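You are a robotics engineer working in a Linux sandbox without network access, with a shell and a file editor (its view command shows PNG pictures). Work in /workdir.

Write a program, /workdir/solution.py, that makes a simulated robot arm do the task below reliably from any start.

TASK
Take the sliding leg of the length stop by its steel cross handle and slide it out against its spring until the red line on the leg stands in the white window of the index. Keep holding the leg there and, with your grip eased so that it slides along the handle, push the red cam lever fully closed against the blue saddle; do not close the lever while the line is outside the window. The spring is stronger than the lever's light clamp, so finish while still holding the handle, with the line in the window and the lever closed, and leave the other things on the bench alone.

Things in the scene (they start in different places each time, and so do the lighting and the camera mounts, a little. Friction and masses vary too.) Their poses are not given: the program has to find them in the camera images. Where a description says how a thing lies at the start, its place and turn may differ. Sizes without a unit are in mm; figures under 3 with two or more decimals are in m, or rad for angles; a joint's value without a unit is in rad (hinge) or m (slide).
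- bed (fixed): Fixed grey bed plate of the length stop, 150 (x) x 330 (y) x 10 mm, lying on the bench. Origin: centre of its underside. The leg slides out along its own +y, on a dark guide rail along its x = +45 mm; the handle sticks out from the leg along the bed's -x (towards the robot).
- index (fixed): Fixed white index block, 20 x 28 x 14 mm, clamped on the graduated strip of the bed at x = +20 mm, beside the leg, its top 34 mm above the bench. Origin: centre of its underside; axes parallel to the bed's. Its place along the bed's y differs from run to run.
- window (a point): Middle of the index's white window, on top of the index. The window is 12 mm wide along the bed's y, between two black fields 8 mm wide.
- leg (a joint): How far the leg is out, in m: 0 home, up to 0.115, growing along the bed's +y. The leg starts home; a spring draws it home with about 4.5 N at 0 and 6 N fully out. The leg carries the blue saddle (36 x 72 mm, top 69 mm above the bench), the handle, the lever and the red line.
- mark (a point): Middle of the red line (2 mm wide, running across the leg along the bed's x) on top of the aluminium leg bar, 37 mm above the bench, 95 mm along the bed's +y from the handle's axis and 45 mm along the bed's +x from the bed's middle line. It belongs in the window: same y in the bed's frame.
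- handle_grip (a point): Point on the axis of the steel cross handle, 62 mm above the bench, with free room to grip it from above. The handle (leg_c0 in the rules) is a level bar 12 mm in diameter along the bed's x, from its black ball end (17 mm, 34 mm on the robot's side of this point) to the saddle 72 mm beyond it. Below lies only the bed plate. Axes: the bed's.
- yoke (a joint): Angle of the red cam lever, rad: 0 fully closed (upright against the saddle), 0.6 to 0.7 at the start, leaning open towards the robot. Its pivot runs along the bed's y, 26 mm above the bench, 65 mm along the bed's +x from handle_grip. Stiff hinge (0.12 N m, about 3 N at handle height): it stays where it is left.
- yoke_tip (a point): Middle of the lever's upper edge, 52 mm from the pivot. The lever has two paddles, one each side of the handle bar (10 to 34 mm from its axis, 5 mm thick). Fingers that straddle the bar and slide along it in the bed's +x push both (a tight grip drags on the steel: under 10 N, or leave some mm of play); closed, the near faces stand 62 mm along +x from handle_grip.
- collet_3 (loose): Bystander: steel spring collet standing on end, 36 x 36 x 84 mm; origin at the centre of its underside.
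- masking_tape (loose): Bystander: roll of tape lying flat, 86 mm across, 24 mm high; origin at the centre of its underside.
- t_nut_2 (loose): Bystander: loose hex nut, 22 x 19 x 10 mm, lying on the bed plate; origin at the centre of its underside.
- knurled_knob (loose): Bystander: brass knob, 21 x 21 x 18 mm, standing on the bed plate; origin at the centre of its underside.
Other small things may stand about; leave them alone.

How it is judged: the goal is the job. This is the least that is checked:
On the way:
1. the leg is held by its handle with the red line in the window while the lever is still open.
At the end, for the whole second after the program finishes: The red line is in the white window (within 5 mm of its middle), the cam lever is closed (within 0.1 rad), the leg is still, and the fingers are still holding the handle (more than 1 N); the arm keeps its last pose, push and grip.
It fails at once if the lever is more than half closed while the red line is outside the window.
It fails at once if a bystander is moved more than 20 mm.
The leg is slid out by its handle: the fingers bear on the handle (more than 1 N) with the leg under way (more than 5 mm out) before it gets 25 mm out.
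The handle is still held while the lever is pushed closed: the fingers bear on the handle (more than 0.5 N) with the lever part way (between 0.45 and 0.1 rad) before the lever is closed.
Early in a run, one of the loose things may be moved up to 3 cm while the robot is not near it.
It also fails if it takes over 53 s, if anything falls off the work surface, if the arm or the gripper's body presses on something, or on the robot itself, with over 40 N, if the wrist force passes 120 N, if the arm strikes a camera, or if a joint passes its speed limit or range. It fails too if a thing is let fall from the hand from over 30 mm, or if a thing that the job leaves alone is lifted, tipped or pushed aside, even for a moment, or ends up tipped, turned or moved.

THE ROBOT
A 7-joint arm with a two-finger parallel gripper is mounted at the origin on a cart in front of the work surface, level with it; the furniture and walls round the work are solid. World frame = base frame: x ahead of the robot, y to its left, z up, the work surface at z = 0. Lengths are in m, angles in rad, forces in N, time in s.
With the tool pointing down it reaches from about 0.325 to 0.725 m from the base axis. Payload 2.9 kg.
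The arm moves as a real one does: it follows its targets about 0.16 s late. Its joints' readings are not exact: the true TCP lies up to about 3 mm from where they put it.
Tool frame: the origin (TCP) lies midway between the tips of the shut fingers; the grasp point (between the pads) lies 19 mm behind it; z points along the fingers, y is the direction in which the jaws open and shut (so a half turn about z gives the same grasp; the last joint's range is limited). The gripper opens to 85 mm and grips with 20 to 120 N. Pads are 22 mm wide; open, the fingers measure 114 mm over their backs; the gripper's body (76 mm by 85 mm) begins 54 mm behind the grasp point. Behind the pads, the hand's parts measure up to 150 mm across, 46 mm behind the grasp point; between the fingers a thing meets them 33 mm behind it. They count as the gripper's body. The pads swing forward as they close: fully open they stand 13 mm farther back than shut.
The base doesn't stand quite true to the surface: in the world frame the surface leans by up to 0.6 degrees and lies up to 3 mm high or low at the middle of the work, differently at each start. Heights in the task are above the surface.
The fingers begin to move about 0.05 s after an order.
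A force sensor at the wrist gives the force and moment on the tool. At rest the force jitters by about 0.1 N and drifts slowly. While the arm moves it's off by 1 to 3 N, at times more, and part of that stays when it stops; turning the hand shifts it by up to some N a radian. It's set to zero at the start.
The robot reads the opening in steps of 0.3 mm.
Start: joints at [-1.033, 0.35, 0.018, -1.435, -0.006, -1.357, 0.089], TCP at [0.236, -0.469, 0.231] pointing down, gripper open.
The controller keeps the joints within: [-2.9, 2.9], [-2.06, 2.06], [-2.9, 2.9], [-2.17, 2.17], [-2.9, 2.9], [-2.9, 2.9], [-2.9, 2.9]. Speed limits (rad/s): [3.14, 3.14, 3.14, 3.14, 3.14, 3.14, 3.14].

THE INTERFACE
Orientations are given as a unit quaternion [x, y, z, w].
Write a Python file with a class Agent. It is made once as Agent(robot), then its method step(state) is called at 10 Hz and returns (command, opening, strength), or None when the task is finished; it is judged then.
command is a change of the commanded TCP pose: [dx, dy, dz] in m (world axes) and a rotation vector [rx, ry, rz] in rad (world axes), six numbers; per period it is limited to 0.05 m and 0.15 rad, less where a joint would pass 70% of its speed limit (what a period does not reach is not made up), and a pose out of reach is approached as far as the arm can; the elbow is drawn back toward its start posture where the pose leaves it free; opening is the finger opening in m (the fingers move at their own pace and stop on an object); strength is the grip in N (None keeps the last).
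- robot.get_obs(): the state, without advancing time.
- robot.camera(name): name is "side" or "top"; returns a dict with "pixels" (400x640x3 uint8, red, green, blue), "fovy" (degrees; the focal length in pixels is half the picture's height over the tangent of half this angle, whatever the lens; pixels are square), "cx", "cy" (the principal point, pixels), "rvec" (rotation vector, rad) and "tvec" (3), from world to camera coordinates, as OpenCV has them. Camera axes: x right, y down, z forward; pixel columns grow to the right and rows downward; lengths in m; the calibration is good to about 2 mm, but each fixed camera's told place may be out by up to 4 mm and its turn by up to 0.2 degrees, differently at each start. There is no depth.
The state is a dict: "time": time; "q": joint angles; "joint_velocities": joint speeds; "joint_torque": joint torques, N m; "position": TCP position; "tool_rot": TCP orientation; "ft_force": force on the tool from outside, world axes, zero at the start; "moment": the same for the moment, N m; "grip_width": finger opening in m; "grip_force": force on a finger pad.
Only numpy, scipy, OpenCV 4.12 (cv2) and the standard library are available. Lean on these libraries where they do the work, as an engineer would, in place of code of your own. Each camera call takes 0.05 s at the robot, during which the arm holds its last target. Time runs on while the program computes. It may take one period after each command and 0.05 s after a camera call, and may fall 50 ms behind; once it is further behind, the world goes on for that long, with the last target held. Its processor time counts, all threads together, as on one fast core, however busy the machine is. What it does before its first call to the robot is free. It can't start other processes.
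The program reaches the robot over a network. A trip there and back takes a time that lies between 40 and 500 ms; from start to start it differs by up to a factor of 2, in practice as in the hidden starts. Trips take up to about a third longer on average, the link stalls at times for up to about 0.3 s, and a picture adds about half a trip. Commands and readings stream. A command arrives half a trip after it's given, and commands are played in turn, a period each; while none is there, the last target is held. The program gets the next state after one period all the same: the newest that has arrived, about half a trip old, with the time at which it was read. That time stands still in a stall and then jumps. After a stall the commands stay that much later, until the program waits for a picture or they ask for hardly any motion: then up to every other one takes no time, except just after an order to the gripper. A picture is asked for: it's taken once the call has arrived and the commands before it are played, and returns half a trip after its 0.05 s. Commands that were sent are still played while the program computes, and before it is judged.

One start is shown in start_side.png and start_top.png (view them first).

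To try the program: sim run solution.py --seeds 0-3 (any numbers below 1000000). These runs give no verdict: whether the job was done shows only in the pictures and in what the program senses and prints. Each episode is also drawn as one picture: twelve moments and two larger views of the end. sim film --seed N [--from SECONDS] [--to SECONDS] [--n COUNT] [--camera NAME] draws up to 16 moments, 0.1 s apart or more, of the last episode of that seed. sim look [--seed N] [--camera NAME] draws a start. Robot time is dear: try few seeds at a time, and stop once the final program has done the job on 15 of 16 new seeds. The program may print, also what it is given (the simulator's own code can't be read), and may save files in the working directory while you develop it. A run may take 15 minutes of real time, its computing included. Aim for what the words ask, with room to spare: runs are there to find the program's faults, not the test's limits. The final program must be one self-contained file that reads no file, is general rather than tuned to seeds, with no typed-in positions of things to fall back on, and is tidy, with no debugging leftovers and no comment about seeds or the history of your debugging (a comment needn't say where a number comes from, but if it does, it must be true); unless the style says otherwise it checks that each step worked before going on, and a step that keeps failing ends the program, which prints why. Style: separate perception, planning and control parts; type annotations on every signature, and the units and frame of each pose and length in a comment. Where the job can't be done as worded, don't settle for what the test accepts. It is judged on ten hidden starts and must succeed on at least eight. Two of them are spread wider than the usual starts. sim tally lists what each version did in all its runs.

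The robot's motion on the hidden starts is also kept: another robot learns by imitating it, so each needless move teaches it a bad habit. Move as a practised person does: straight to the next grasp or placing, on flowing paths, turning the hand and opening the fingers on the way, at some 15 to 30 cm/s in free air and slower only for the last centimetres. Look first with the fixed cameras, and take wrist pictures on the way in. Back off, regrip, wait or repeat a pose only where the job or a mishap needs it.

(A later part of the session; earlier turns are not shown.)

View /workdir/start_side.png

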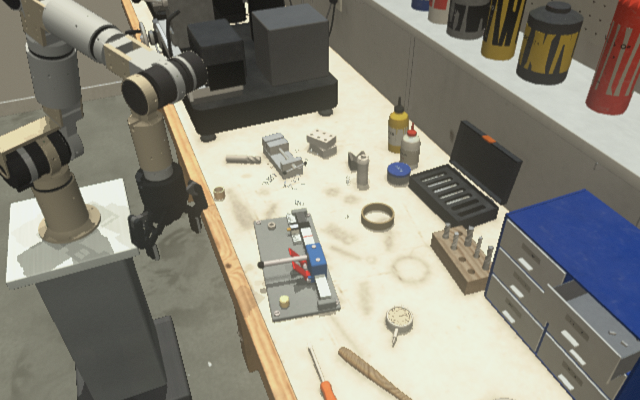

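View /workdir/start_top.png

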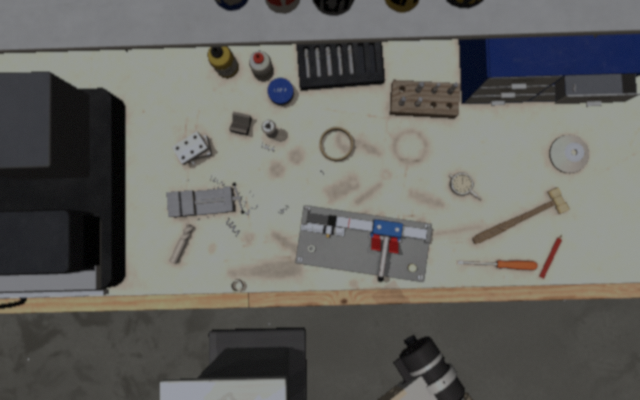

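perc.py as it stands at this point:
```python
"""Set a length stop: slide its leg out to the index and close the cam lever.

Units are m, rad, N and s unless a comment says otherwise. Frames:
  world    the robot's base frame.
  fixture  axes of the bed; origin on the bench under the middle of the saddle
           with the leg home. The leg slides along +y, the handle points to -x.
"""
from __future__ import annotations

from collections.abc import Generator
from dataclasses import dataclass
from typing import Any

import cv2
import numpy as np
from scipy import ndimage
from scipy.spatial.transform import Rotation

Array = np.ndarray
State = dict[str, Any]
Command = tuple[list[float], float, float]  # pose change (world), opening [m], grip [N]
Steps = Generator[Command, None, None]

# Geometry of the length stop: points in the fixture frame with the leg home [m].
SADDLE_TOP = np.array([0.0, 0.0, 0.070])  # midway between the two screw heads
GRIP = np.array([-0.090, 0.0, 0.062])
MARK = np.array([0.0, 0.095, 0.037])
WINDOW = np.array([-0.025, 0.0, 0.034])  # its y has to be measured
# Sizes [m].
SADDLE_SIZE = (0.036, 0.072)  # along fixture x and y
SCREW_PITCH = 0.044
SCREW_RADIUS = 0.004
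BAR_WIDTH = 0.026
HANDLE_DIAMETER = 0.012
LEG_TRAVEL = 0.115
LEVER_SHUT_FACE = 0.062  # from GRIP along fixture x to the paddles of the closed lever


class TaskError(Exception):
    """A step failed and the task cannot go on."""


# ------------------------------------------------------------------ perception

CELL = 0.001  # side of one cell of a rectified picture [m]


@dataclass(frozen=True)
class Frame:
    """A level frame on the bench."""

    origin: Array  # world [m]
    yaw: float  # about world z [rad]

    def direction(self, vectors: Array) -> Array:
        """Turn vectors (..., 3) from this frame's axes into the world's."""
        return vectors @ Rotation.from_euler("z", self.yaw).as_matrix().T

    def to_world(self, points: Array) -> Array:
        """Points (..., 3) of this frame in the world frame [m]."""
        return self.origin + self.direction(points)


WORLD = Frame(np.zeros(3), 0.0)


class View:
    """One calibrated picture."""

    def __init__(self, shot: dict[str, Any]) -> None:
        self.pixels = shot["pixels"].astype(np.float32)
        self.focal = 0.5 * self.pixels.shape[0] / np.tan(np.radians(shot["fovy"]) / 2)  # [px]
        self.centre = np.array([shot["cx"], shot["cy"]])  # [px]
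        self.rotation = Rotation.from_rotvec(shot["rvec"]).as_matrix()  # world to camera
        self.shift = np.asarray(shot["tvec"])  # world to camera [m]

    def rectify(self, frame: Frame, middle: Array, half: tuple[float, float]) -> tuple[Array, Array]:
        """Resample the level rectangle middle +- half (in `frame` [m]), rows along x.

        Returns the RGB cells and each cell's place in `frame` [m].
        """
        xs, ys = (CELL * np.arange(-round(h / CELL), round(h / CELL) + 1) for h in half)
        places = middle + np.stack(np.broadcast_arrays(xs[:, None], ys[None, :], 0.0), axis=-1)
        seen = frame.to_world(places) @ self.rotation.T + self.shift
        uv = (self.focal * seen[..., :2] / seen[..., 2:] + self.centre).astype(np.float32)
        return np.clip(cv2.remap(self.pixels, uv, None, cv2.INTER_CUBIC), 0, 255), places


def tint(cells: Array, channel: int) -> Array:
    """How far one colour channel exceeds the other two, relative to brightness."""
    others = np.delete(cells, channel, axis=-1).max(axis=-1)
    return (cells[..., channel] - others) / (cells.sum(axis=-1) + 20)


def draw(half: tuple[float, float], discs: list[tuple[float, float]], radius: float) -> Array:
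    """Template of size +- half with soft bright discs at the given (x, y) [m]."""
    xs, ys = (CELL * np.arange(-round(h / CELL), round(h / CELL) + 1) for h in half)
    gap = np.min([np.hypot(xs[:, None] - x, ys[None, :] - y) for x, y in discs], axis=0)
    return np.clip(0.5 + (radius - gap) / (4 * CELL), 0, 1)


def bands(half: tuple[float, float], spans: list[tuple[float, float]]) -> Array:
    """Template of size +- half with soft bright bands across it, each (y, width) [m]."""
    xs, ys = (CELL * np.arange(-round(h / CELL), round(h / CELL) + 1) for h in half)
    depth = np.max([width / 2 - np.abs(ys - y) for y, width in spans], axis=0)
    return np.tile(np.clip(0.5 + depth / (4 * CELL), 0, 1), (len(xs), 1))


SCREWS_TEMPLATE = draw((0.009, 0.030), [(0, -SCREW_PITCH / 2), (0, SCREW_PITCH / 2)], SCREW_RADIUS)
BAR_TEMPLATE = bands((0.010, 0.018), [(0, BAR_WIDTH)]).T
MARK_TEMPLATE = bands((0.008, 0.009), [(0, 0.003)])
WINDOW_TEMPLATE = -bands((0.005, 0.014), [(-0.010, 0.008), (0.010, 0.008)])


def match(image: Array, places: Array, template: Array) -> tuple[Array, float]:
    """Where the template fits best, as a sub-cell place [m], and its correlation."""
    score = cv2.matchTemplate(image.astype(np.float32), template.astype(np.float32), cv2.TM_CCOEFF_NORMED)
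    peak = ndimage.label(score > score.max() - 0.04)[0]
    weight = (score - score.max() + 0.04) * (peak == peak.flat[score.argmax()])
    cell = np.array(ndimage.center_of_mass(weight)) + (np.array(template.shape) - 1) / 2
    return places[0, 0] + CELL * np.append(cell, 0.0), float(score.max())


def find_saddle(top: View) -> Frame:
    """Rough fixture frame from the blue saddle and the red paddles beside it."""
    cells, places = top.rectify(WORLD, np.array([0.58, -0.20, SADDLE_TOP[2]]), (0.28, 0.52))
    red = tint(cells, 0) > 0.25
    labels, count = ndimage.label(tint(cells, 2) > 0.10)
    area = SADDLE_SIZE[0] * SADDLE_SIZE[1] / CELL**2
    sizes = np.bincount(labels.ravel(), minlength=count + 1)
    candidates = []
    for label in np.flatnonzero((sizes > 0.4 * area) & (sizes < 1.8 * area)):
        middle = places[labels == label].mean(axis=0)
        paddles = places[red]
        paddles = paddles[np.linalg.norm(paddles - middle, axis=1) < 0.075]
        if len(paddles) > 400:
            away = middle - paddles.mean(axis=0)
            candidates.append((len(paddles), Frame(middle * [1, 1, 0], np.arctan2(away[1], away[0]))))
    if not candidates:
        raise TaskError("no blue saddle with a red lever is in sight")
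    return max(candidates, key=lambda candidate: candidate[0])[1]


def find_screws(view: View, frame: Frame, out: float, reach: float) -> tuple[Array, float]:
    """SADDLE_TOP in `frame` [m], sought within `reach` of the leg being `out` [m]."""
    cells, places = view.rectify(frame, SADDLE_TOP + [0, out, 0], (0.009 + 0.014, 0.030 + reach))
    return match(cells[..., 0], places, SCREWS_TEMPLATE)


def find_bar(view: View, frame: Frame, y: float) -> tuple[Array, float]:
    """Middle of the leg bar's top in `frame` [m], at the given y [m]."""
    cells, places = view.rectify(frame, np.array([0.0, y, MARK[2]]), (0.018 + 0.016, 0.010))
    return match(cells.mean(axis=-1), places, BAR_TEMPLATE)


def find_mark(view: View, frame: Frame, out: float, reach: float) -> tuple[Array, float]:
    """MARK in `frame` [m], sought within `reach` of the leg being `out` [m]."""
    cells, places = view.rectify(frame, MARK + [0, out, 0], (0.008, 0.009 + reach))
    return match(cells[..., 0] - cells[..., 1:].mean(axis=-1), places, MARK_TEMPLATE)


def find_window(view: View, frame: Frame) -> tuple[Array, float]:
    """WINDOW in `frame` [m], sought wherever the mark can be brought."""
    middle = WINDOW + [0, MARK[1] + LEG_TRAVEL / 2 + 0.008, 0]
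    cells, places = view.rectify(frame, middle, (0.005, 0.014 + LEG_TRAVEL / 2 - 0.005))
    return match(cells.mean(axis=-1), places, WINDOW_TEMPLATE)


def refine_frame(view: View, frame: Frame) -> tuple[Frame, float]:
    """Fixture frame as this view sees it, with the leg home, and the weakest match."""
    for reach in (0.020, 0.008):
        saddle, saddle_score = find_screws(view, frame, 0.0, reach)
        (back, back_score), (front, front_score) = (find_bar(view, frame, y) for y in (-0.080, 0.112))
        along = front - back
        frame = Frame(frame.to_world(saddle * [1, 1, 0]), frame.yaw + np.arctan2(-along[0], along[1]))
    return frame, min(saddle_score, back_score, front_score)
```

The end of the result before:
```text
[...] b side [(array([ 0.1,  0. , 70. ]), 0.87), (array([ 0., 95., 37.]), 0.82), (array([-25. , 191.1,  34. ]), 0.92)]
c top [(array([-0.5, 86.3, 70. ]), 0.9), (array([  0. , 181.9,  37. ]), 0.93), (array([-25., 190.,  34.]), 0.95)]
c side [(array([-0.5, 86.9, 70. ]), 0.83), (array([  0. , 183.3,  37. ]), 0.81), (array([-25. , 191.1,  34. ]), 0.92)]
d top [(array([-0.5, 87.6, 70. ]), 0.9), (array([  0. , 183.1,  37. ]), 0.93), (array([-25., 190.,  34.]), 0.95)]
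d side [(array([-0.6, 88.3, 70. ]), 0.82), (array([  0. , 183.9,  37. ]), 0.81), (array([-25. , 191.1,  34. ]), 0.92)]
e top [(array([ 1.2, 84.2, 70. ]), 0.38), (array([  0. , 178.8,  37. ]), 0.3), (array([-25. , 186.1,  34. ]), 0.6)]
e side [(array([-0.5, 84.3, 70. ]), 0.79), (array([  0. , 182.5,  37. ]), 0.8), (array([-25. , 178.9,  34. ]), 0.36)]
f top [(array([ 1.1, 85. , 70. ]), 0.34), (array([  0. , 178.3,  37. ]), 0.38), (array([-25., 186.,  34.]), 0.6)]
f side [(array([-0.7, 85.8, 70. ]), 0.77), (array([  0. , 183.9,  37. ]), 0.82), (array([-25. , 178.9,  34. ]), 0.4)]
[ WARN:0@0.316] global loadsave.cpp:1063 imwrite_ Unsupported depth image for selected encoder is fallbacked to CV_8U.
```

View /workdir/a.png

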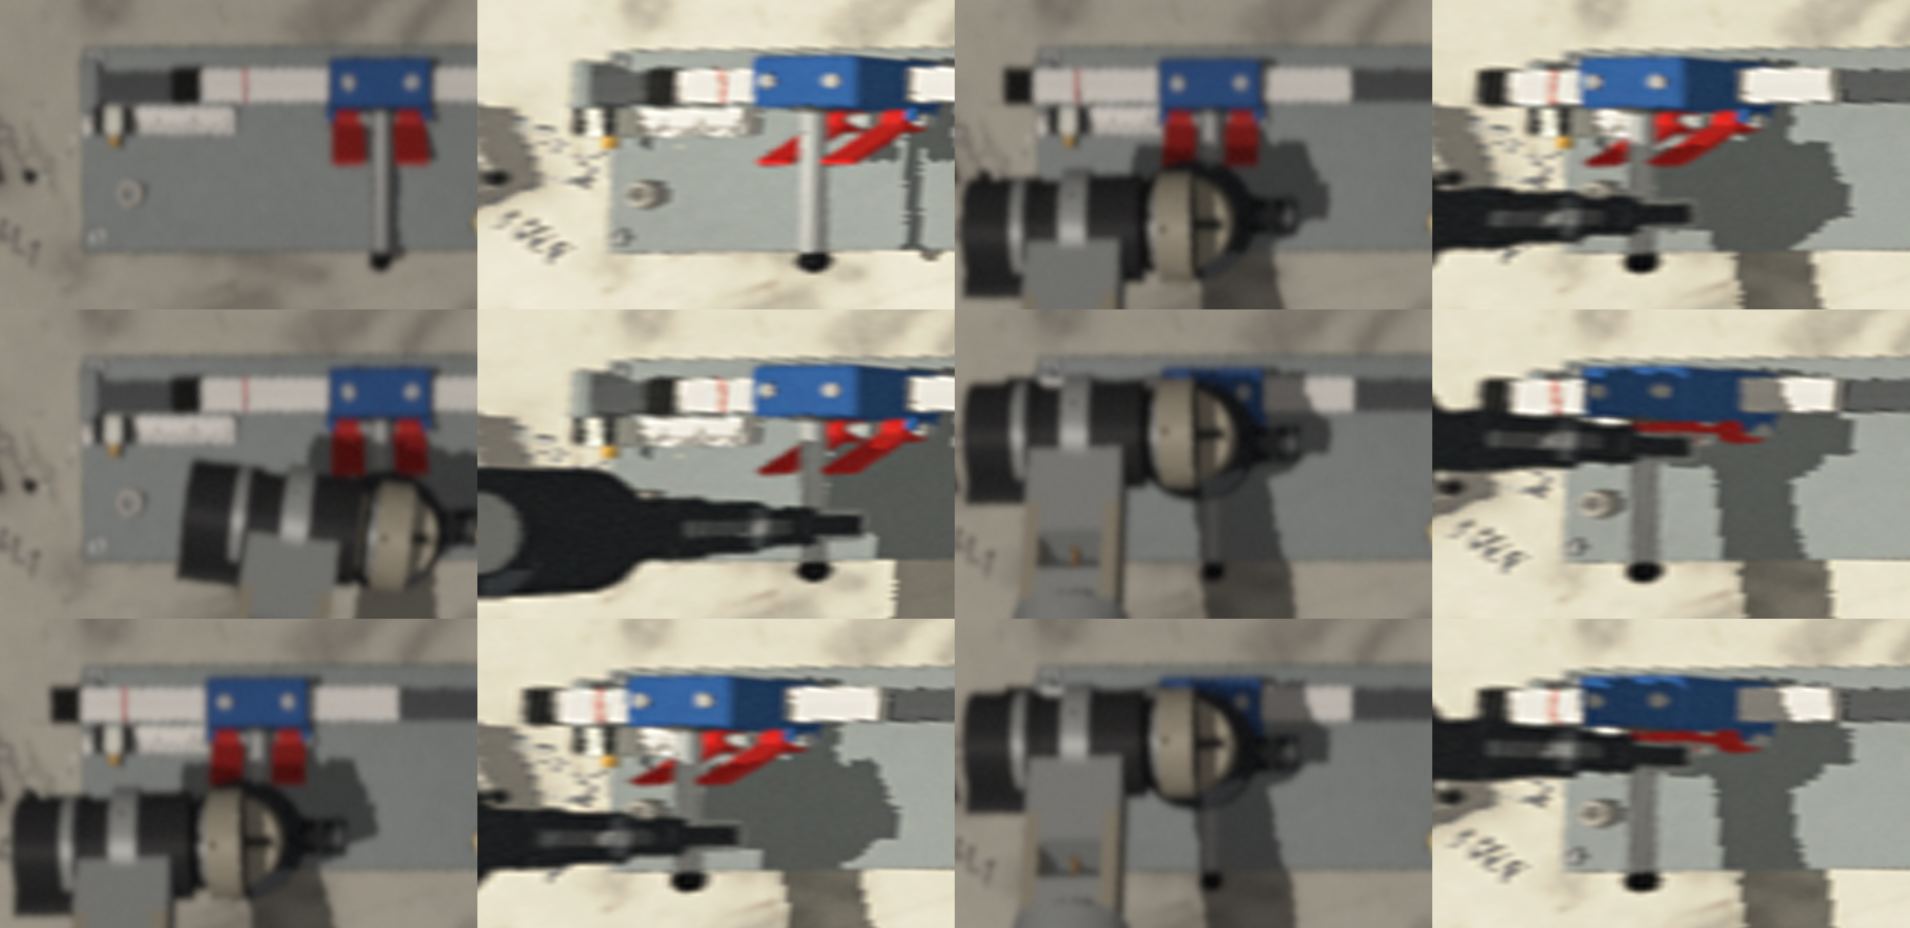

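```bash
cd /workdir; python3 - <<'E'
s=open('perc.py').read()
s=s.replace('from collections.abc import Generator','from collections.abc import Callable, Generator')
s=s.replace('from scipy.spatial','from scipy.interpolate import BPoly\nfrom scipy.spatial')
s=s.replace('''LEVER_SHUT_FACE = 0.062  # from GRIP along fixture x to the paddles of the closed lever
''','''WINDOW_TOLERANCE = 0.005  # how far the line may stand from the window's middle
LEVER_OPEN_FACE = 0.031  # from GRIP along fixture x to the upper edge of the open lever
LEVER_SHUT_FACE = 0.062  # the same for the closed lever

# The hand [m].
PAD_HALF_WIDTH = 0.011
GRASP_DEPTH = 0.019  # from the TCP back to the middle of the pads
''')
s=s.replace('''CELL = 0.001  # side of one cell of a rectified picture [m]
''','''CELL = 0.001  # side of one cell of a rectified picture [m]
GOOD_MATCH = 0.65  # least correlation with a template that is believed
SEARCH_MIDDLE = np.array([0.58, -0.20, SADDLE_TOP[2]])  # of the bench area searched, world [m]
SEARCH_HALF = (0.28, 0.52)  # its half size along world x and y [m]
''')
s=s.replace("np.array([0.58, -0.20, SADDLE_TOP[2]]), (0.28, 0.52))","SEARCH_MIDDLE, SEARCH_HALF)")
s=s.replace('''        return self.origin + self.direction(points)
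''','''        return self.origin + self.direction(points)

    def local_direction(self, vector: Array) -> Array:
        """Turn a vector from the world's axes into this frame's."""
        return Rotation.from_euler("z", -self.yaw).apply(vector)

    def to_local(self, point: Array) -> Array:
        """A world point in this frame [m]."""
        return self.local_direction(point - self.origin)
''')
s=s.replace('''  # world to camera [m]
''','''  # world to camera [m]
        self.eye = -self.rotation.T @ self.shift  # world [m]
''')
s+='''

@dataclass(frozen=True)
class Survey:
    """The length stop as seen before the arm moves."""

    frame: Frame  # best estimate of the fixture frame, for moving the arm
    seen: dict[str, Frame]  # the fixture frame as each camera sees it, for measuring in its pictures
    travel: float  # how far the leg must go out for the line to stand in the window [m]


def survey(top: View, side: View) -> Survey:
    """Locate the length stop and measure the way from the red line to the window."""
    frame, score = refine_frame(top, find_saddle(top))
    mark, mark_score = find_mark(top, frame, 0.0, 0.010)
    window, window_score = find_window(top, frame)
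    if min(score, mark_score, window_score) < GOOD_MATCH:
        raise TaskError(f"unclear picture (leg {score:.2f}, line {mark_score:.2f}, window {window_score:.2f})")
    seen = {"top": frame}
    origin = frame.origin
    saddle, side_score = find_screws(side, frame, 0.0, 0.020)
    if side_score >= GOOD_MATCH:
        # The cameras' errors are independent, so average them; the slanting view
        # counts for less along its line of sight, where height errors show.
        gap = frame.direction(saddle * [1, 1, 0])
        sight = (origin - side.eye) * [1, 1, 0]
        lengthwise = sight * (gap @ sight) / (sight @ sight)
        seen["side"] = Frame(origin + gap, frame.yaw)
        origin = origin + 0.5 * (gap - lengthwise) + 0.2 * lengthwise
    return Survey(Frame(origin, frame.yaw), seen, float(window[1] - mark[1]))


def measure_leg(view: View, frame: Frame, expected: float) -> float | None:
    """How far the leg is out [m], if the red line or the saddle shows near `expected` [m]."""
    for find, home in ((find_mark, MARK), (find_screws, SADDLE_TOP)):
        place, score = find(view, frame, expected, 0.020)
        if score >= GOOD_MATCH + 0.1:
            return float(place[1] - home[1])
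    return None


# -------------------------------------------------------------------- planning

Path = Callable[[float], Array]  # progress 0..1 to a TCP position, world [m]

AIR_SPEED = 0.19  # mean speeds [m/s]; the peaks are half as high again
SLIDE_SPEED = 0.085
PUSH_SPEED = 0.040
DESCENT = 0.16  # height over the grasp from which the approach comes straight down [m]
LEVER_RISE = 0.009  # how far the hand rises with the lever's edge [m]
TOUCH_STROKE = LEVER_OPEN_FACE - PAD_HALF_WIDTH  # along the handle until the pads meet the lever [m]
SHUT_STROKE = LEVER_SHUT_FACE - PAD_HALF_WIDTH  # and until it is closed [m]
# TCP at the grasp, fixture frame [m]: a little deep, which leaves pad for the rise.
GRASP = GRIP - [0, 0, GRASP_DEPTH + 0.003]


def ease(progress: float) -> float:
    """Smooth step from 0 to 1, level at both ends."""
    t = min(max(progress, 0.0), 1.0)
    return t * t * (3 - 2 * t)


def grasp_rotation(frame: Frame, current: Rotation) -> Rotation:
    """The nearer of the two downward orientations (world) with the jaws across the handle."""
    options = (Rotation.from_euler("xz", [np.pi, frame.yaw + turn]) for turn in (0.0, np.pi))
    return min(options, key=lambda option: (option * current.inv()).magnitude())


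def approach_path(start: Array, end: Array) -> Path:
    """An evenly paced arc that leaves `start` level and drops onto `end` (world [m])."""
    corners = np.array([start, start + (end - start) * [0.7, 0.7, 0], end + [0, 0, DESCENT], end + [0, 0, DESCENT / 2], end])
    points = BPoly(corners[:, None, :], [0, 1])(np.linspace(0, 1, 200))
    run = np.append(0.0, np.cumsum(np.linalg.norm(np.diff(points, axis=0), axis=1)))
    return lambda progress: np.array([np.interp(progress * run[-1], run, axis) for axis in points.T])


def straight_path(start: Array, end: Array) -> Path:
    """The straight line between two world points [m]."""
    return lambda progress: start + progress * (end - start)


def push_path(frame: Frame, start: Array, stroke: float, trim: float) -> Path:
    """From `start` (world [m]) along the handle by `stroke` [m], closing the lever.

    The leg is trimmed by `trim` (fixture y [m]) before the pads meet the lever.
    Then the hand rises as the lever's edge does, or friction would jam it on the pads.
    """
    rise_from = TOUCH_STROKE - 0.006

    def path(progress: float) -> Array:
        along = progress * stroke
        rise = LEVER_RISE * ease((along - rise_from) / 0.022)
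        return start + frame.direction(np.array([along, trim * ease(along / 0.010), rise]))

    return path


def path_length(path: Path) -> float:
    """Length of a path [m]."""
    points = np.array([path(progress) for progress in np.linspace(0, 1, 30)])
    return float(np.linalg.norm(np.diff(points, axis=0), axis=1).sum())


# --------------------------------------------------------------------- control

PERIOD = 0.1  # [s]
GRIP_FORCE = 20.0  # [N]
APPROACH_OPENING = 0.048  # [m]
PLAY = 0.003  # between the eased fingers and the handle [m]
ARM_GIVE = 0.009  # how far the spring holds the hand back from its target, fixture y [m]
TRIM_LIMIT = 0.003  # largest error of the line that is trimmed on the way to the lever [m]
CREEP_SPEED = 0.008  # while feeling for the lever's stop [m/s]
STOP_FORCE = 15.0  # push at which a lever that no longer yields is on its stop [N]
JAM_FORCE = 45.0  # push that is never kept up [N]
STOP_RANGE = 0.012  # how far from its expected place the stop may be felt [m]
ATTEMPTS = 3


class Arm:
    """Keeps the commanded pose and the readings, and turns paths into commands."""

    def __init__(self, state: State) -> None:
        self.readings = [state]
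        self.target = self.position  # commanded TCP position, world [m]
        self.rotation = Rotation.from_quat(state["tool_rot"])  # commanded orientation, world
        self.opening = float(state["grip_width"])  # commanded [m]

    @property
    def state(self) -> State:
        """The newest reading."""
        return self.readings[-1]

    @property
    def position(self) -> Array:
        """Measured TCP position, world [m]."""
        return np.array(self.state["position"])

    def velocity(self, span: float = 0.25) -> Array:
        """Mean measured TCP velocity over the last `span` [s] or more, world [m/s]."""
        now = self.state["time"]
        then = next((s for s in reversed(self.readings) if s["time"] <= now - span), self.readings[0])
        return (self.position - then["position"]) / max(now - then["time"], span)

    def holds_handle(self) -> bool:
        """Whether the fingers are clamped on something as thick as the handle."""
        return self.state["grip_force"] > GRIP_FORCE / 2 and abs(self.state["grip_width"] - HANDLE_DIAMETER) < 0.0025

    def command(self, target: Array, rotation: Rotation | None = None) -> Command:
        """One period's command towards a TCP pose (world [m])."""
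        rotation = self.rotation if rotation is None else rotation
        change = [*(target - self.target), *(rotation * self.rotation.inv()).as_rotvec()]
        self.target, self.rotation = target, rotation
        return change, self.opening, GRIP_FORCE

    def follow(self, path: Path, speed: float, rotation: Rotation | None = None) -> Steps:
        """Follow a path at a mean `speed` [m/s], turning to `rotation` (world) on its first part."""
        first = self.rotation
        turn = np.zeros(3) if rotation is None else (rotation * first.inv()).as_rotvec()
        count = max(3, int(np.ceil(path_length(path) / speed / PERIOD)))
        for progress in np.arange(1, count + 1) / count:
            yield self.command(path(ease(progress)), Rotation.from_rotvec(turn * ease(progress / 0.75)) * first)

    def hold(self, duration: float, until: Callable[[], bool] = lambda: False) -> Steps:
        """Keep the target for `duration` [s], or until the condition is met."""
        for _ in range(round(duration / PERIOD)):
            if until():
                return
            yield self.command(self.target)


class Agent:
    """Runs the task, one command per period."""

    def __init__(self, robot: Any) -> None:
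        self.robot = robot
        self.arm: Arm | None = None
        self.steps = self.run()

    def step(self, state: State) -> Command | None:
        """The next command, or None when the task is over."""
        if self.arm is None:
            self.arm = Arm(state)
        self.arm.readings.append(state)
        try:
            return next(self.steps, None)
        except TaskError as error:
            print(f"Stopped: {error}")
            return None

    def run(self) -> Steps:
        """The whole task."""
        scene = yield from self.take_handle()
        aligned_y = yield from self.set_leg(scene)
        yield from self.close_lever(scene.frame, aligned_y)
        yield from self.grip_again(scene.frame, aligned_y)

    def look(self, camera: str) -> View:
        """Take a picture and bring the arm's reading up to its time."""
        view = View(self.robot.camera(camera))
        self.arm.readings.append(self.robot.get_obs())
        return view

    def look_over(self) -> Survey:
        """Survey the length stop, with new pictures if the first are unclear."""
        for _ in range(ATTEMPTS - 1):
            try:
                return survey(self.look("top"), self.look("side"))
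            except TaskError as error:
                print(f"Looking again: {error}")
        return survey(self.look("top"), self.look("side"))

    def take_handle(self) -> Generator[Command, None, Survey]:
        """Find the handle and grip it; after a miss, withdraw and look again."""
        arm = self.arm
        for _ in range(ATTEMPTS):
            scene = self.look_over()
            path = approach_path(arm.target, scene.frame.to_world(GRASP))
            arm.opening = APPROACH_OPENING
            yield from arm.follow(path, AIR_SPEED, grasp_rotation(scene.frame, arm.rotation))
            yield from arm.hold(0.2)
            arm.opening = 0.0
            yield from arm.hold(2.0, until=arm.holds_handle)
            if arm.holds_handle():
                return scene
            print(f"Missed the handle: fingers {arm.state['grip_width'] * 1000:.1f} mm apart")
            arm.opening = APPROACH_OPENING
            yield from arm.hold(0.4)
            yield from arm.follow(lambda progress: path(1 - progress), AIR_SPEED)
            yield from arm.hold(0.4)
        raise TaskError("could not grip the handle")

    def see_leg(self, scene: Survey, expected: float) -> float:
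        """How far the leg is out [m], by the first camera that shows it near `expected` [m]."""
        for camera, frame in [*scene.seen.items()] * 2:
            out = measure_leg(self.look(camera), frame, expected)
            if out is not None:
                return out
        raise TaskError("the leg is not in sight where the hand should have brought it")

    def set_leg(self, scene: Survey) -> Generator[Command, None, float]:
        """Slide the leg out, ease the grip and see that the line is in the window.

        Returns the measured TCP y (fixture [m]) at which the line is in its middle.
        """
        arm, frame = self.arm, scene.frame
        # The spring takes up half the play, so the hand goes that much farther.
        shift = frame.local_direction(arm.position - arm.target)[1] + scene.travel + ARM_GIVE + PLAY / 2
        for _ in range(ATTEMPTS + 1):
            end = arm.target + frame.direction(np.array([0.0, shift, 0.0]))
            yield from arm.follow(straight_path(arm.target, end), SLIDE_SPEED)
            arm.opening = HANDLE_DIAMETER + PLAY
            yield from arm.hold(0.4)
            shift = scene.travel - self.see_leg(scene, scene.travel)
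            if abs(shift) <= TRIM_LIMIT:
                return float(frame.to_local(arm.position)[1] + shift)
        raise TaskError(f"the line stays {abs(shift) * 1000:.1f} mm from the window's middle")

    def close_lever(self, frame: Frame, aligned_y: float) -> Steps:
        """Slide along the handle and push the lever until it is felt on its stop.

        `aligned_y` is the TCP y (fixture [m]) that keeps the line in the window.
        """
        arm = self.arm
        # Gripping again will bring the leg out by half the play; share that error.
        trim = aligned_y - PLAY / 4 - frame.to_local(arm.position)[1]
        yield from arm.follow(push_path(frame, arm.target, SHUT_STROKE, trim), PUSH_SPEED)
        while True:
            stroke, y, _ = frame.to_local(arm.position) - [GRASP[0], 0, 0]
            push = -frame.local_direction(arm.state["ft_force"])[0]
            stalled = frame.local_direction(arm.velocity())[0] < CREEP_SPEED / 3
            if push > STOP_FORCE and stalled and abs(stroke - SHUT_STROKE) < STOP_RANGE:
                return
            if abs(y - aligned_y) > WINDOW_TOLERANCE:
                raise TaskError("the line left the window while the lever was being closed")
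            if push > JAM_FORCE and stalled:
                raise TaskError("the lever jams before it is closed")
            if frame.to_local(arm.target)[0] - GRASP[0] > SHUT_STROKE + 2 * STOP_RANGE:
                raise TaskError("the lever's stop was not felt")
            yield arm.command(arm.target + frame.direction(np.array([CREEP_SPEED * PERIOD, 0.0, 0.0])))

    def grip_again(self, frame: Frame, aligned_y: float) -> Steps:
        """Close the fingers on the handle and check that the leg stayed at `aligned_y` (fixture [m])."""
        arm = self.arm
        arm.opening = 0.0
        yield from arm.hold(2.0, until=arm.holds_handle)
        if not arm.holds_handle():
            raise TaskError("the handle is no longer between the fingers")
        error = frame.to_local(arm.position)[1] + PLAY / 2 - aligned_y
        if abs(error) > WINDOW_TOLERANCE:
            raise TaskError(f"the line ended {abs(error) * 1000:.1f} mm from the window's middle")
        print(f"Done: lever closed, line about {abs(error) * 1000:.1f} mm from the window's middle")
'''
open('solution.py','w').write(s)
E
cat > wrap.py <<'E'

import pickle,time,os
np.set_printoptions(precision=1,suppress=True,linewidth=200)
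Base=Agent
class Agent(Base):
    sc=None;log=None
    def look_over(s):
        s.sc=super().look_over();print('travel %.1f yaw %.2f'%(s.sc.travel*1e3,s.sc.frame.yaw),s.sc.frame.origin*1e3,list(s.sc.seen));return s.sc
    def see_leg(s,sc,e):
        o=super().see_leg(sc,e);print('t %.1f leg err %.1f'%(s.arm.state['time'],(o-e)*1e3));return o
    def step(s,st):
        c=super().step(st)
        if s.log is None:s.log=[];s.name='/workdir/data/r%d'%(time.time()*100%1e8)
        if s.sc:
            f=s.sc.frame;a=s.arm;L=lambda p:(f.to_local(p)-GRASP)*1e3
            s.log.append('%.2f %s %s F%s %.1f %.1f %.1f r%s'%(st['time'],L(a.target),L(st['position']),f.local_direction(st['ft_force']),a.opening*1e3,st['grip_width']*1e3,st['grip_force'],np.degrees(f.local_direction((Rotation.from_quat(st['tool_rot'])*a.rotation.inv()).as_rotvec()))))
        if c is None:
            pics={n:s.robot.camera(n) for n in('side','top','side')}
            if s.sc:
                print(s.name,s.log[-1]);fr=s.sc.seen.get('side',s.sc.frame);v=View(pics['side'])
                print('final side',[(round((p[1]-h[1]-s.sc.travel)*1e3,1),round(q,2)) for (p,q),h in((find_mark(v,fr,s.sc.travel,.02),MARK),(find_screws(v,fr,s.sc.travel,.02),SADDLE_TOP))])
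                pickle.dump((pics,fr.origin,fr.yaw,s.sc.travel),open(s.name+'.pkl','wb'))
            open(s.name+'.log','w').write('\n'.join(s.log)+'\n')
        return c
E
cat solution.py wrap.py > dev.py; sim run dev.py --seeds 1-3; cat $(ls -t data/*.log | head -1)
```

```text
seed 1: ran (9.77 s, 0.16 s of it while the program computed)
  peaks (forces smoothed over 0.04 s; joint_speed as a share of its limit): {'wrist_N': 19.18, 'joint_speed': 0.32}
  printed:
    travel 65.8 yaw 0.27 [ 530.3 -414.1    0. ] ['top', 'side']
    t 4.2 leg err 2.0
    Done: lever closed, line about 1.4 mm from the window's middle
    /workdir/data/r21440235 8.04 [68.6 70.8  9. ] [51.3 61.7 15.1] F[-17.1  -5.1   8.4] 0.0 11.0 26.2 r[-0.7  0.7 -0.5]
    final side [(np.float64(-4.0), 0.2), (np.float64(-0.6), 0.54)]
seed 2: ran (11.2 s, 0.12 s of it while the program computed)
  peaks (forces smoothed over 0.04 s; joint_speed as a share of its limit): {'wrist_N': 22.97, 'joint_speed': 0.26}
  printed:
    travel 83.8 yaw -0.25 [ 629.6 -365.3    0. ] ['top', 'side']
    t 5.2 leg err -10.6
    t 6.0 leg err -0.4
    Done: lever closed, line about 3.3 mm from the window's middle
    /workdir/data/r21440249 9.43 [ 65.4 101.2   9. ] [50.1 76.9 10. ] F[-19.3  -6.4  10.4] 0.0 11.0 26.1 r[-1.1  1.2 -1.1]
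    final side [(np.float64(-2.0), 0.6), (np.float64(-2.7), 0.75)]
seed 3: ran (8.76 s, 0.17 s of it while the program computed)
  peaks (forces smoothed over 0.04 s; joint_speed as a share of its limit): {'wrist_N': 28.42, 'joint_speed': 0.38}
  printed:
    travel 65.7 yaw 0.05 [ 592.7 -354.6    0. ] ['top', 'side']
    t 4.7 leg err -5.0
    t 5.6 leg err -0.0
    Stopped: the line left the window while the lever was being closed
    /workdir/data/r21440234 6.97 [51. 84.  9.] [24.1 64.5 13.8] F[-21.4  -5.1  13.9] 15.0 15.1 11.4 r[-0.6  1.  -1.5]
    final side [(np.float64(-6.1), 0.19), (np.float64(-7.5), 0.69)]
seed 1 drawn, picture: /workdir/pics/film_10_1.png
seed 2 drawn, picture: /workdir/pics/film_10_2.png
seed 3 drawn, picture: /workdir/pics/film_10_3.png
3 run
0.00 [-261.6 -192.2  188.5] [-263.4 -193.5  188.5] F[0. 0. 0.] 48.0 85.5 0.0 r[ 0.   0.  -0.4]
0.56 [-256.4 -188.4  188.5] [-263.7 -193.7  188.6] F[ 0.  -0.2 -0. ] 48.0 85.5 0.0 r[-0.   0.  -1.7]
0.66 [-248.1 -182.3  188.5] [-263.6 -193.7  188.6] F[-0.   0.  -0.1] 48.0 73.4 0.0 r[-0.   0.1 -3.5]
0.76 [-237.  -174.1  188.3] [-263.6 -193.8  188.7] F[-0.3 -0.3 -0.1] 48.0 59.1 0.0 r[-0.1  0.1 -5.8]
0.87 [-223.4 -164.1  188. ] [-260.9 -193.4  189.7] F[-0.1 -0.5  0.1] 48.0 48.1 0.0 r[-0.2  0.  -8. ]
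0.96 [-207.7 -152.6  187.4] [-255.7 -190.2  191. ] F[-1.  -0.7  1.1] 48.0 48.1 0.0 r[ -0.3   0.  -10. ]
1.05 [-190.1 -139.7  186.4] [-244.  -181.9  192. ] F[-0.4 -0.9  0.2] 48.0 48.1 0.0 r[ -0.3  -0.1 -11.3]
1.16 [-171.  -125.6  184.8] [-224.4 -167.7  193.2] F[-0.5 -1.2  0.6] 48.0 48.1 0.0 r[ -0.3  -0.4 -11.4]
1.26 [-150.7 -110.7  182.6] [-206.3 -153.3  192.2] F[-0.3 -0.9 -0.3] 48.0 48.1 0.0 r[ -0.3  -0.4 -11.6]
1.36 [-129.6  -95.2  179.3] [-190.4 -142.1  190.4] F[-0.6 -0.7 -1.1] 48.0 48.1 0.0 r[ -0.2  -0.3 -12.2]
1.47 [-108.   -79.3  174.6] [-172.1 -129.8  188. ] F[ 0.1  0.  -1. ] 48.0 48.1 0.0 r[ -0.2  -0.3 -12.3]
1.56 [-86.4 -63.4 168.2] [-155.1 -118.5  185.5] F[-0.5  0.5 -0.4] 48.0 48.1 0.0 r[ -0.2  -0.2 -12.7]
1.67 [-65.3 -48.  159.2] [-133.  -102.9  181.7] F[-1.1 -0.3 -0.4] 48.0 48.1 0.0 r[ -0.2  -0.2 -11.9]
1.77 [-45.7 -33.6 147. ] [-110.3  -85.4  176.7] F[ 0.6 -0.8 -0.5] 48.0 48.1 0.0 r[ -0.1  -0.2 -10.8]
1.86 [-28.8 -21.2 131. ] [-90.3 -68.8 170.6] F[ 0.3 -0.4 -0.2] 48.0 48.1 0.0 r[-0.1 -0.1 -9.7]
1.96 [-16.  -11.8 111.4] [-68.7 -50.4 161.6] F[-0.6 -0.3  0.7] 48.0 48.1 0.0 r[-0. -0. -8.]
2.06 [-7.8 -5.7 90. ] [-49.5 -36.2 149.4] F[ 0.5 -1.  -0.4] 48.0 48.1 0.0 r[-0.  -0.1 -6.2]
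2.16 [-3.3 -2.4 68.9] [-33.  -23.6 133.8] F[0.3 0.5 0.4] 48.0 48.1 0.0 r[-0.  -0.1 -4.1]
2.26 [-1.2 -0.9 49.6] [-19.6 -13.8 115. ] F[0.1 0.1 0. ] 48.0 48.1 0.0 r[-0.  -0.2 -2.1]
2.36 [-0.3 -0.3 32.8] [-8.1 -7.1 96.7] F[0.1 0.1 0.4] 48.0 48.1 0.0 r[-0.  -0.6 -0.8]
2.46 [-0.1 -0.  19. ] [-1.2 -1.6 77.1] F[-0.1 -0.2 -0.5] 48.0 48.1 0.0 r[ 0.1 -0.7 -0.1]
2.56 [-0.  -0.   8.7] [ 1.7  0.4 58. ] F[ 0.1 -0.1  0.4] 48.0 48.1 0.0 r[ 0.1 -0.7  0.2]
2.65 [-0.  -0.   2.2] [ 3.1  1.4 42.5] F[ 0.   0.2 -0.6] 48.0 48.1 0.0 r[ 0.  -0.7  0.3]
2.76 [ 0. -0. -0.] [ 2.9  1.1 26.9] F[ 0.1  1.1 -1. ] 48.0 48.1 0.0 r[-0.  -0.6  0.3]
2.86 [ 0. -0. -0.] [ 1.1 -1.5 15.7] F[-0.4 -0.  -0.7] 48.0 48.1 0.0 r[-0.2 -0.5  0.1]
2.96 [ 0. -0. -0.] [-0.2 -3.5  8.7] F[-0.1 -0.2 -0.4] 48.0 48.1 0.0 r[-0.3 -0.4 -0.1]
3.06 [ 0. -0. -0.] [-1.  -4.   5.2] F[-0.2 -0.5 -0.1] 0.0 48.1 0.0 r[-0.2 -0.4 -0.2]
3.16 [ 0. -0. -0.] [-1.3 -4.4  3.9] F[ 0.2 -0.2  0.2] 0.0 48.1 0.0 r[-0.2 -0.4 -0.3]
3.26 [ 0. -0. -0.] [-1.8 -4.5  3.3] F[ 0.1 -0.3 -0.1] 0.0 35.9 0.0 r[-0.1 -0.3 -0.4]
3.35 [ 0. -0. -0.] [-2.3 -4.4  2.7] F[ 0.4 -0.3  0.3] 0.0 22.3 0.0 r[-0.1 -0.3 -0.4]
3.45 [ 0.   2.1 -0. ] [-2.6 -3.3  2.5] F[-0.2 -1.2  3.5] 0.0 11.3 25.0 r[-0.1 -0.2 -0.4]
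3.56 [ 0.   7.9 -0. ] [-2.6 -3.3  2.4] F[1.  0.9 4.7] 0.0 11.3 24.9 r[-0.1 -0.3 -0.4]
3.66 [ 0.  16.6 -0. ] [-2.6 -3.3  2.5] F[ 2.1 -0.4  4.3] 0.0 11.3 24.9 r[-0.1 -0.3 -0.4]
3.76 [-0.  27.3 -0. ] [-2.6 -3.4  2.5] F[ 1.9 -2.2  3.4] 0.0 11.3 24.8 r[-0.2 -0.3 -0.4]
3.86 [-0.  39.3 -0. ] [-2.5 -3.4  2.5] F[ 2.8 -0.7  7.2] 0.0 11.3 25.2 r[-0.2 -0.4 -0.6]
3.96 [ 0.  51.6 -0. ] [-2.6 -2.   2.4] F[ 4.3 -4.5  9.2] 0.0 11.3 25.5 r[-1.  -0.4 -0.6]
4.06 [ 0.  63.6 -0. ] [-2.7  6.7  2.5] F[ 3.7 -5.9  8.6] 0.0 11.3 25.5 r[-1.1 -0.3 -0.6]
4.16 [ 0.  74.3 -0. ] [-2.7 18.1  2.6] F[ 0.8 -6.2 10.3] 0.0 11.3 25.5 r[-1.1 -0.3 -0.6]
4.26 [ 0. 83. -0.] [-2.8 29.7  2.6] F[ 1.7 -6.  10.8] 0.0 11.3 25.6 r[-1.1 -0.3 -0.6]
4.36 [ 0.  88.8 -0. ] [-2.8 41.1  2.7] F[-0.4 -6.5 11.2] 0.0 11.3 25.7 r[-1.1 -0.2 -0.6]
4.46 [ 0.  90.9 -0. ] [-2.9 51.5  2.8] F[-1.  -5.8 12.2] 0.0 11.3 25.7 r[-1.1 -0.2 -0.6]
4.56 [ 0.  90.9 -0. ] [-2.9 60.   2.9] F[-0.4 -5.9 12.1] 15.0 11.3 25.7 r[-1.1 -0.2 -0.6]
4.66 [ 0.  90.9 -0. ] [-3.  66.   2.9] F[-0.6 -6.  12.5] 15.0 11.3 25.7 r[-1.1 -0.2 -0.6]
4.73 [ 0.  90.9 -0. ] [-3.  69.   1.7] F[ 1.6 -5.8  5.2] 15.0 14.8 3.1 r[-1.1 -0.2 -0.6]
4.73 [ 0.  90.9 -0. ] [-3.  69.   1.7] F[ 1.6 -5.8  5.2] 15.0 14.8 3.1 r[-1.1 -0.2 -0.6]
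4.96 [ 0.  93.7 -0. ] [-3.  70.8  1.7] F[ 1.6 -6.2  3.9] 15.0 15.1 3.1 r[-1.1 -0.2 -0.6]
5.30 [-0.  98.8 -0. ] [-3.1 71.3  1.7] F[ 3.2 -6.1  2.7] 15.0 15.1 3.0 r[-1.  -0.2 -0.7]
5.40 [ -0.  101.5  -0. ] [-3.1 71.9  1.7] F[ 2.5 -6.3  2.8] 15.0 15.1 3.1 r[-1.1 -0.2 -0.6]
5.50 [ -0.  101.5  -0. ] [-3.1 74.3  1.7] F[ 0.9 -6.8  4.6] 15.0 15.1 3.2 r[-1.1 -0.2 -0.6]
5.60 [ -0.  101.5  -0. ] [-3.1 77.6  1.4] F[ 0.3 -6.   6.6] 15.0 15.1 3.2 r[-1.1 -0.1 -0.6]
5.70 [ -0.  101.5  -0. ] [-3.2 80.1  1.1] F[ 0.6 -6.2  6.5] 15.0 15.1 3.2 r[-1.1 -0.1 -0.6]
5.80 [ -0.  101.5  -0. ] [-3.2 80.8  1.1] F[ 0.7 -6.5  6. ] 15.0 15.1 3.2 r[-1.1 -0.1 -0.6]
5.90 [  0.7 101.5  -0. ] [-3.2 81.1  1.1] F[ 1.1 -6.4  5.6] 15.0 15.1 3.2 r[-1.1 -0.1 -0.6]
6.13 [  2.8 101.5  -0. ] [-3.2 81.5  1.1] F[ 2.1 -6.3  4.7] 15.0 15.1 3.1 r[-1.1 -0.1 -0.7]
6.22 [  6.  101.3  -0. ] [-3.2 81.5  1.1] F[ 2.7 -6.3  4.4] 15.0 15.1 3.1 r[-1.1 -0.2 -0.7]
6.33 [ 10.1 101.2  -0. ] [-3.2 81.8  1.2] F[ 2.7 -6.4  3.3] 15.0 15.1 3.1 r[-1.1 -0.1 -0.6]
6.43 [ 14.9 101.2   0. ] [-3.1 82.   1.3] F[-0.4 -6.4 -1.8] 15.0 15.1 3.0 r[-1.  -0.  -0.7]
6.53 [ 20.1 101.2   1.7] [-3.1 82.   1.2] F[-5.5 -5.7  0.7] 15.0 15.1 2.7 r[-1.   0.4 -0.9]
6.63 [ 25.5 101.2   4.8] [-0.1 81.6  1. ] F[-6.2 -5.8  0.1] 15.0 15.1 2.7 r[-1.   0.5 -1.3]
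6.73 [ 30.9 101.2   7.8] [ 4.1 81.   1.3] F[-5.2 -5.2 -1.1] 15.0 15.1 2.6 r[-0.9  0.5 -1.4]
6.83 [ 36.1 101.2   9. ] [ 8.7 80.4  2.5] F[-4.8 -5.4 -1.8] 15.0 15.1 2.6 r[-0.9  0.5 -1.5]
6.93 [ 40.9 101.2   9. ] [13.7 80.3  4.6] F[-5.6 -6.  -2.2] 15.0 15.1 3.0 r[-0.9  0.6 -1.5]
7.03 [ 45.  101.2   9. ] [19.2 80.3  7. ] F[-5.4 -5.3 -1.8] 15.0 15.1 2.6 r[-0.9  0.5 -1.4]
7.12 [ 48.2 101.2   9. ] [22.1 80.   8.2] F[-11.3  -5.1   3.1] 15.0 15.1 6.0 r[-0.9  0.8 -1. ]
7.23 [ 50.3 101.2   9. ] [26.7 78.2 10.5] F[-14.2  -6.1   8.6] 15.0 15.1 6.8 r[-1.   0.9 -1.1]
7.33 [ 51.  101.2   9. ] [31.5 78.  10.6] F[-12.1  -5.7   6. ] 15.0 15.1 5.7 r[-1.1  0.7 -1.1]
7.43 [ 51.8 101.2   9. ] [35.2 78.  10.5] F[-10.5  -6.    5.2] 15.0 15.1 5.1 r[-1.   0.7 -1.1]
7.53 [ 52.6 101.2   9. ] [37.6 78.1 10.4] F[-10.1  -6.1   4.5] 15.0 15.1 4.9 r[-1.   0.7 -1.1]
7.63 [ 53.4 101.2   9. ] [38.9 78.1 10.4] F[-10.   -6.2   4. ] 15.0 15.1 4.8 r[-1.   0.7 -1.1]
7.73 [ 54.2 101.2   9. ] [39.9 78.1 10.3] F[-10.   -6.3   3.7] 15.0 15.1 4.7 r[-1.   0.7 -1.1]
7.83 [ 55.  101.2   9. ] [40.8 78.1 10.3] F[-10.   -6.6   3.7] 15.0 15.1 4.7 r[-1.   0.7 -1.1]
7.92 [ 55.8 101.2   9. ] [41.6 78.1 10.2] F[-10.   -6.4   3.7] 15.0 15.1 4.7 r[-1.   0.7 -1.1]
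8.04 [ 56.6 101.2   9. ] [42.6 78.2 10.2] F[-9.8 -6.2  3.6] 15.0 15.1 4.7 r[-1.   0.7 -1.1]
8.13 [ 57.4 101.2   9. ] [43.4 78.3 10.2] F[-9.8 -6.2  3.7] 15.0 15.1 4.6 r[-1.   0.7 -1.1]
8.23 [ 58.2 101.2   9. ] [44.2 78.3 10.2] F[-9.7 -6.3  3.5] 15.0 15.1 4.6 r[-1.   0.7 -1.1]
8.33 [ 59.  101.2   9. ] [45.  78.4 10.2] F[-9.6 -6.3  3.3] 15.0 15.1 4.6 r[-1.   0.7 -1.1]
8.43 [ 59.8 101.2   9. ] [45.8 78.4 10.1] F[-9.3 -6.4  3.2] 15.0 15.1 4.5 r[-1.   0.7 -1.1]
8.53 [ 60.6 101.2   9. ] [46.6 78.4 10.1] F[-9.3 -6.2  3.3] 15.0 15.1 4.5 r[-1.   0.7 -1.1]
8.63 [ 61.4 101.2   9. ] [47.5 78.5 10.1] F[-9.3 -6.5  3. ] 15.0 15.1 4.5 r[-1.   0.7 -1.1]
8.73 [ 62.2 101.2   9. ] [48.3 78.4 10.1] F[-9.1 -6.4  2.7] 15.0 15.1 4.5 r[-1.   0.7 -1.1]
8.83 [ 63.  101.2   9. ] [49.1 78.5 10.1] F[-9.2 -6.6  3.1] 15.0 15.1 4.4 r[-1.   0.7 -1.1]
8.93 [ 63.8 101.2   9. ] [49.8 78.5 10.1] F[-9.5 -6.1  3.2] 15.0 15.1 4.8 r[-1.   0.7 -1.1]
9.03 [ 64.6 101.2   9. ] [49.9 78.5 10. ] F[-12.1  -5.5   4.5] 15.0 15.1 5.7 r[-1.   0.8 -1.1]
9.13 [ 65.4 101.2   9. ] [49.9 78.2 10. ] F[-14.   -5.6   5.7] 15.0 15.1 6.5 r[-1.   0.9 -1.1]
9.23 [ 65.4 101.2   9. ] [50.  77.9 10. ] F[-16.1  -5.6   7. ] 0.0 15.1 7.5 r[-1.   1.  -1.1]
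9.33 [ 65.4 101.2   9. ] [50.1 77.6 10. ] F[-17.8  -5.6   8.2] 0.0 15.1 8.7 r[-1.1  1.1 -1.1]
9.43 [ 65.4 101.2   9. ] [50.1 76.9 10. ] F[-19.3  -6.4  10.4] 0.0 11.0 26.1 r[-1.1  1.2 -1.1]
```

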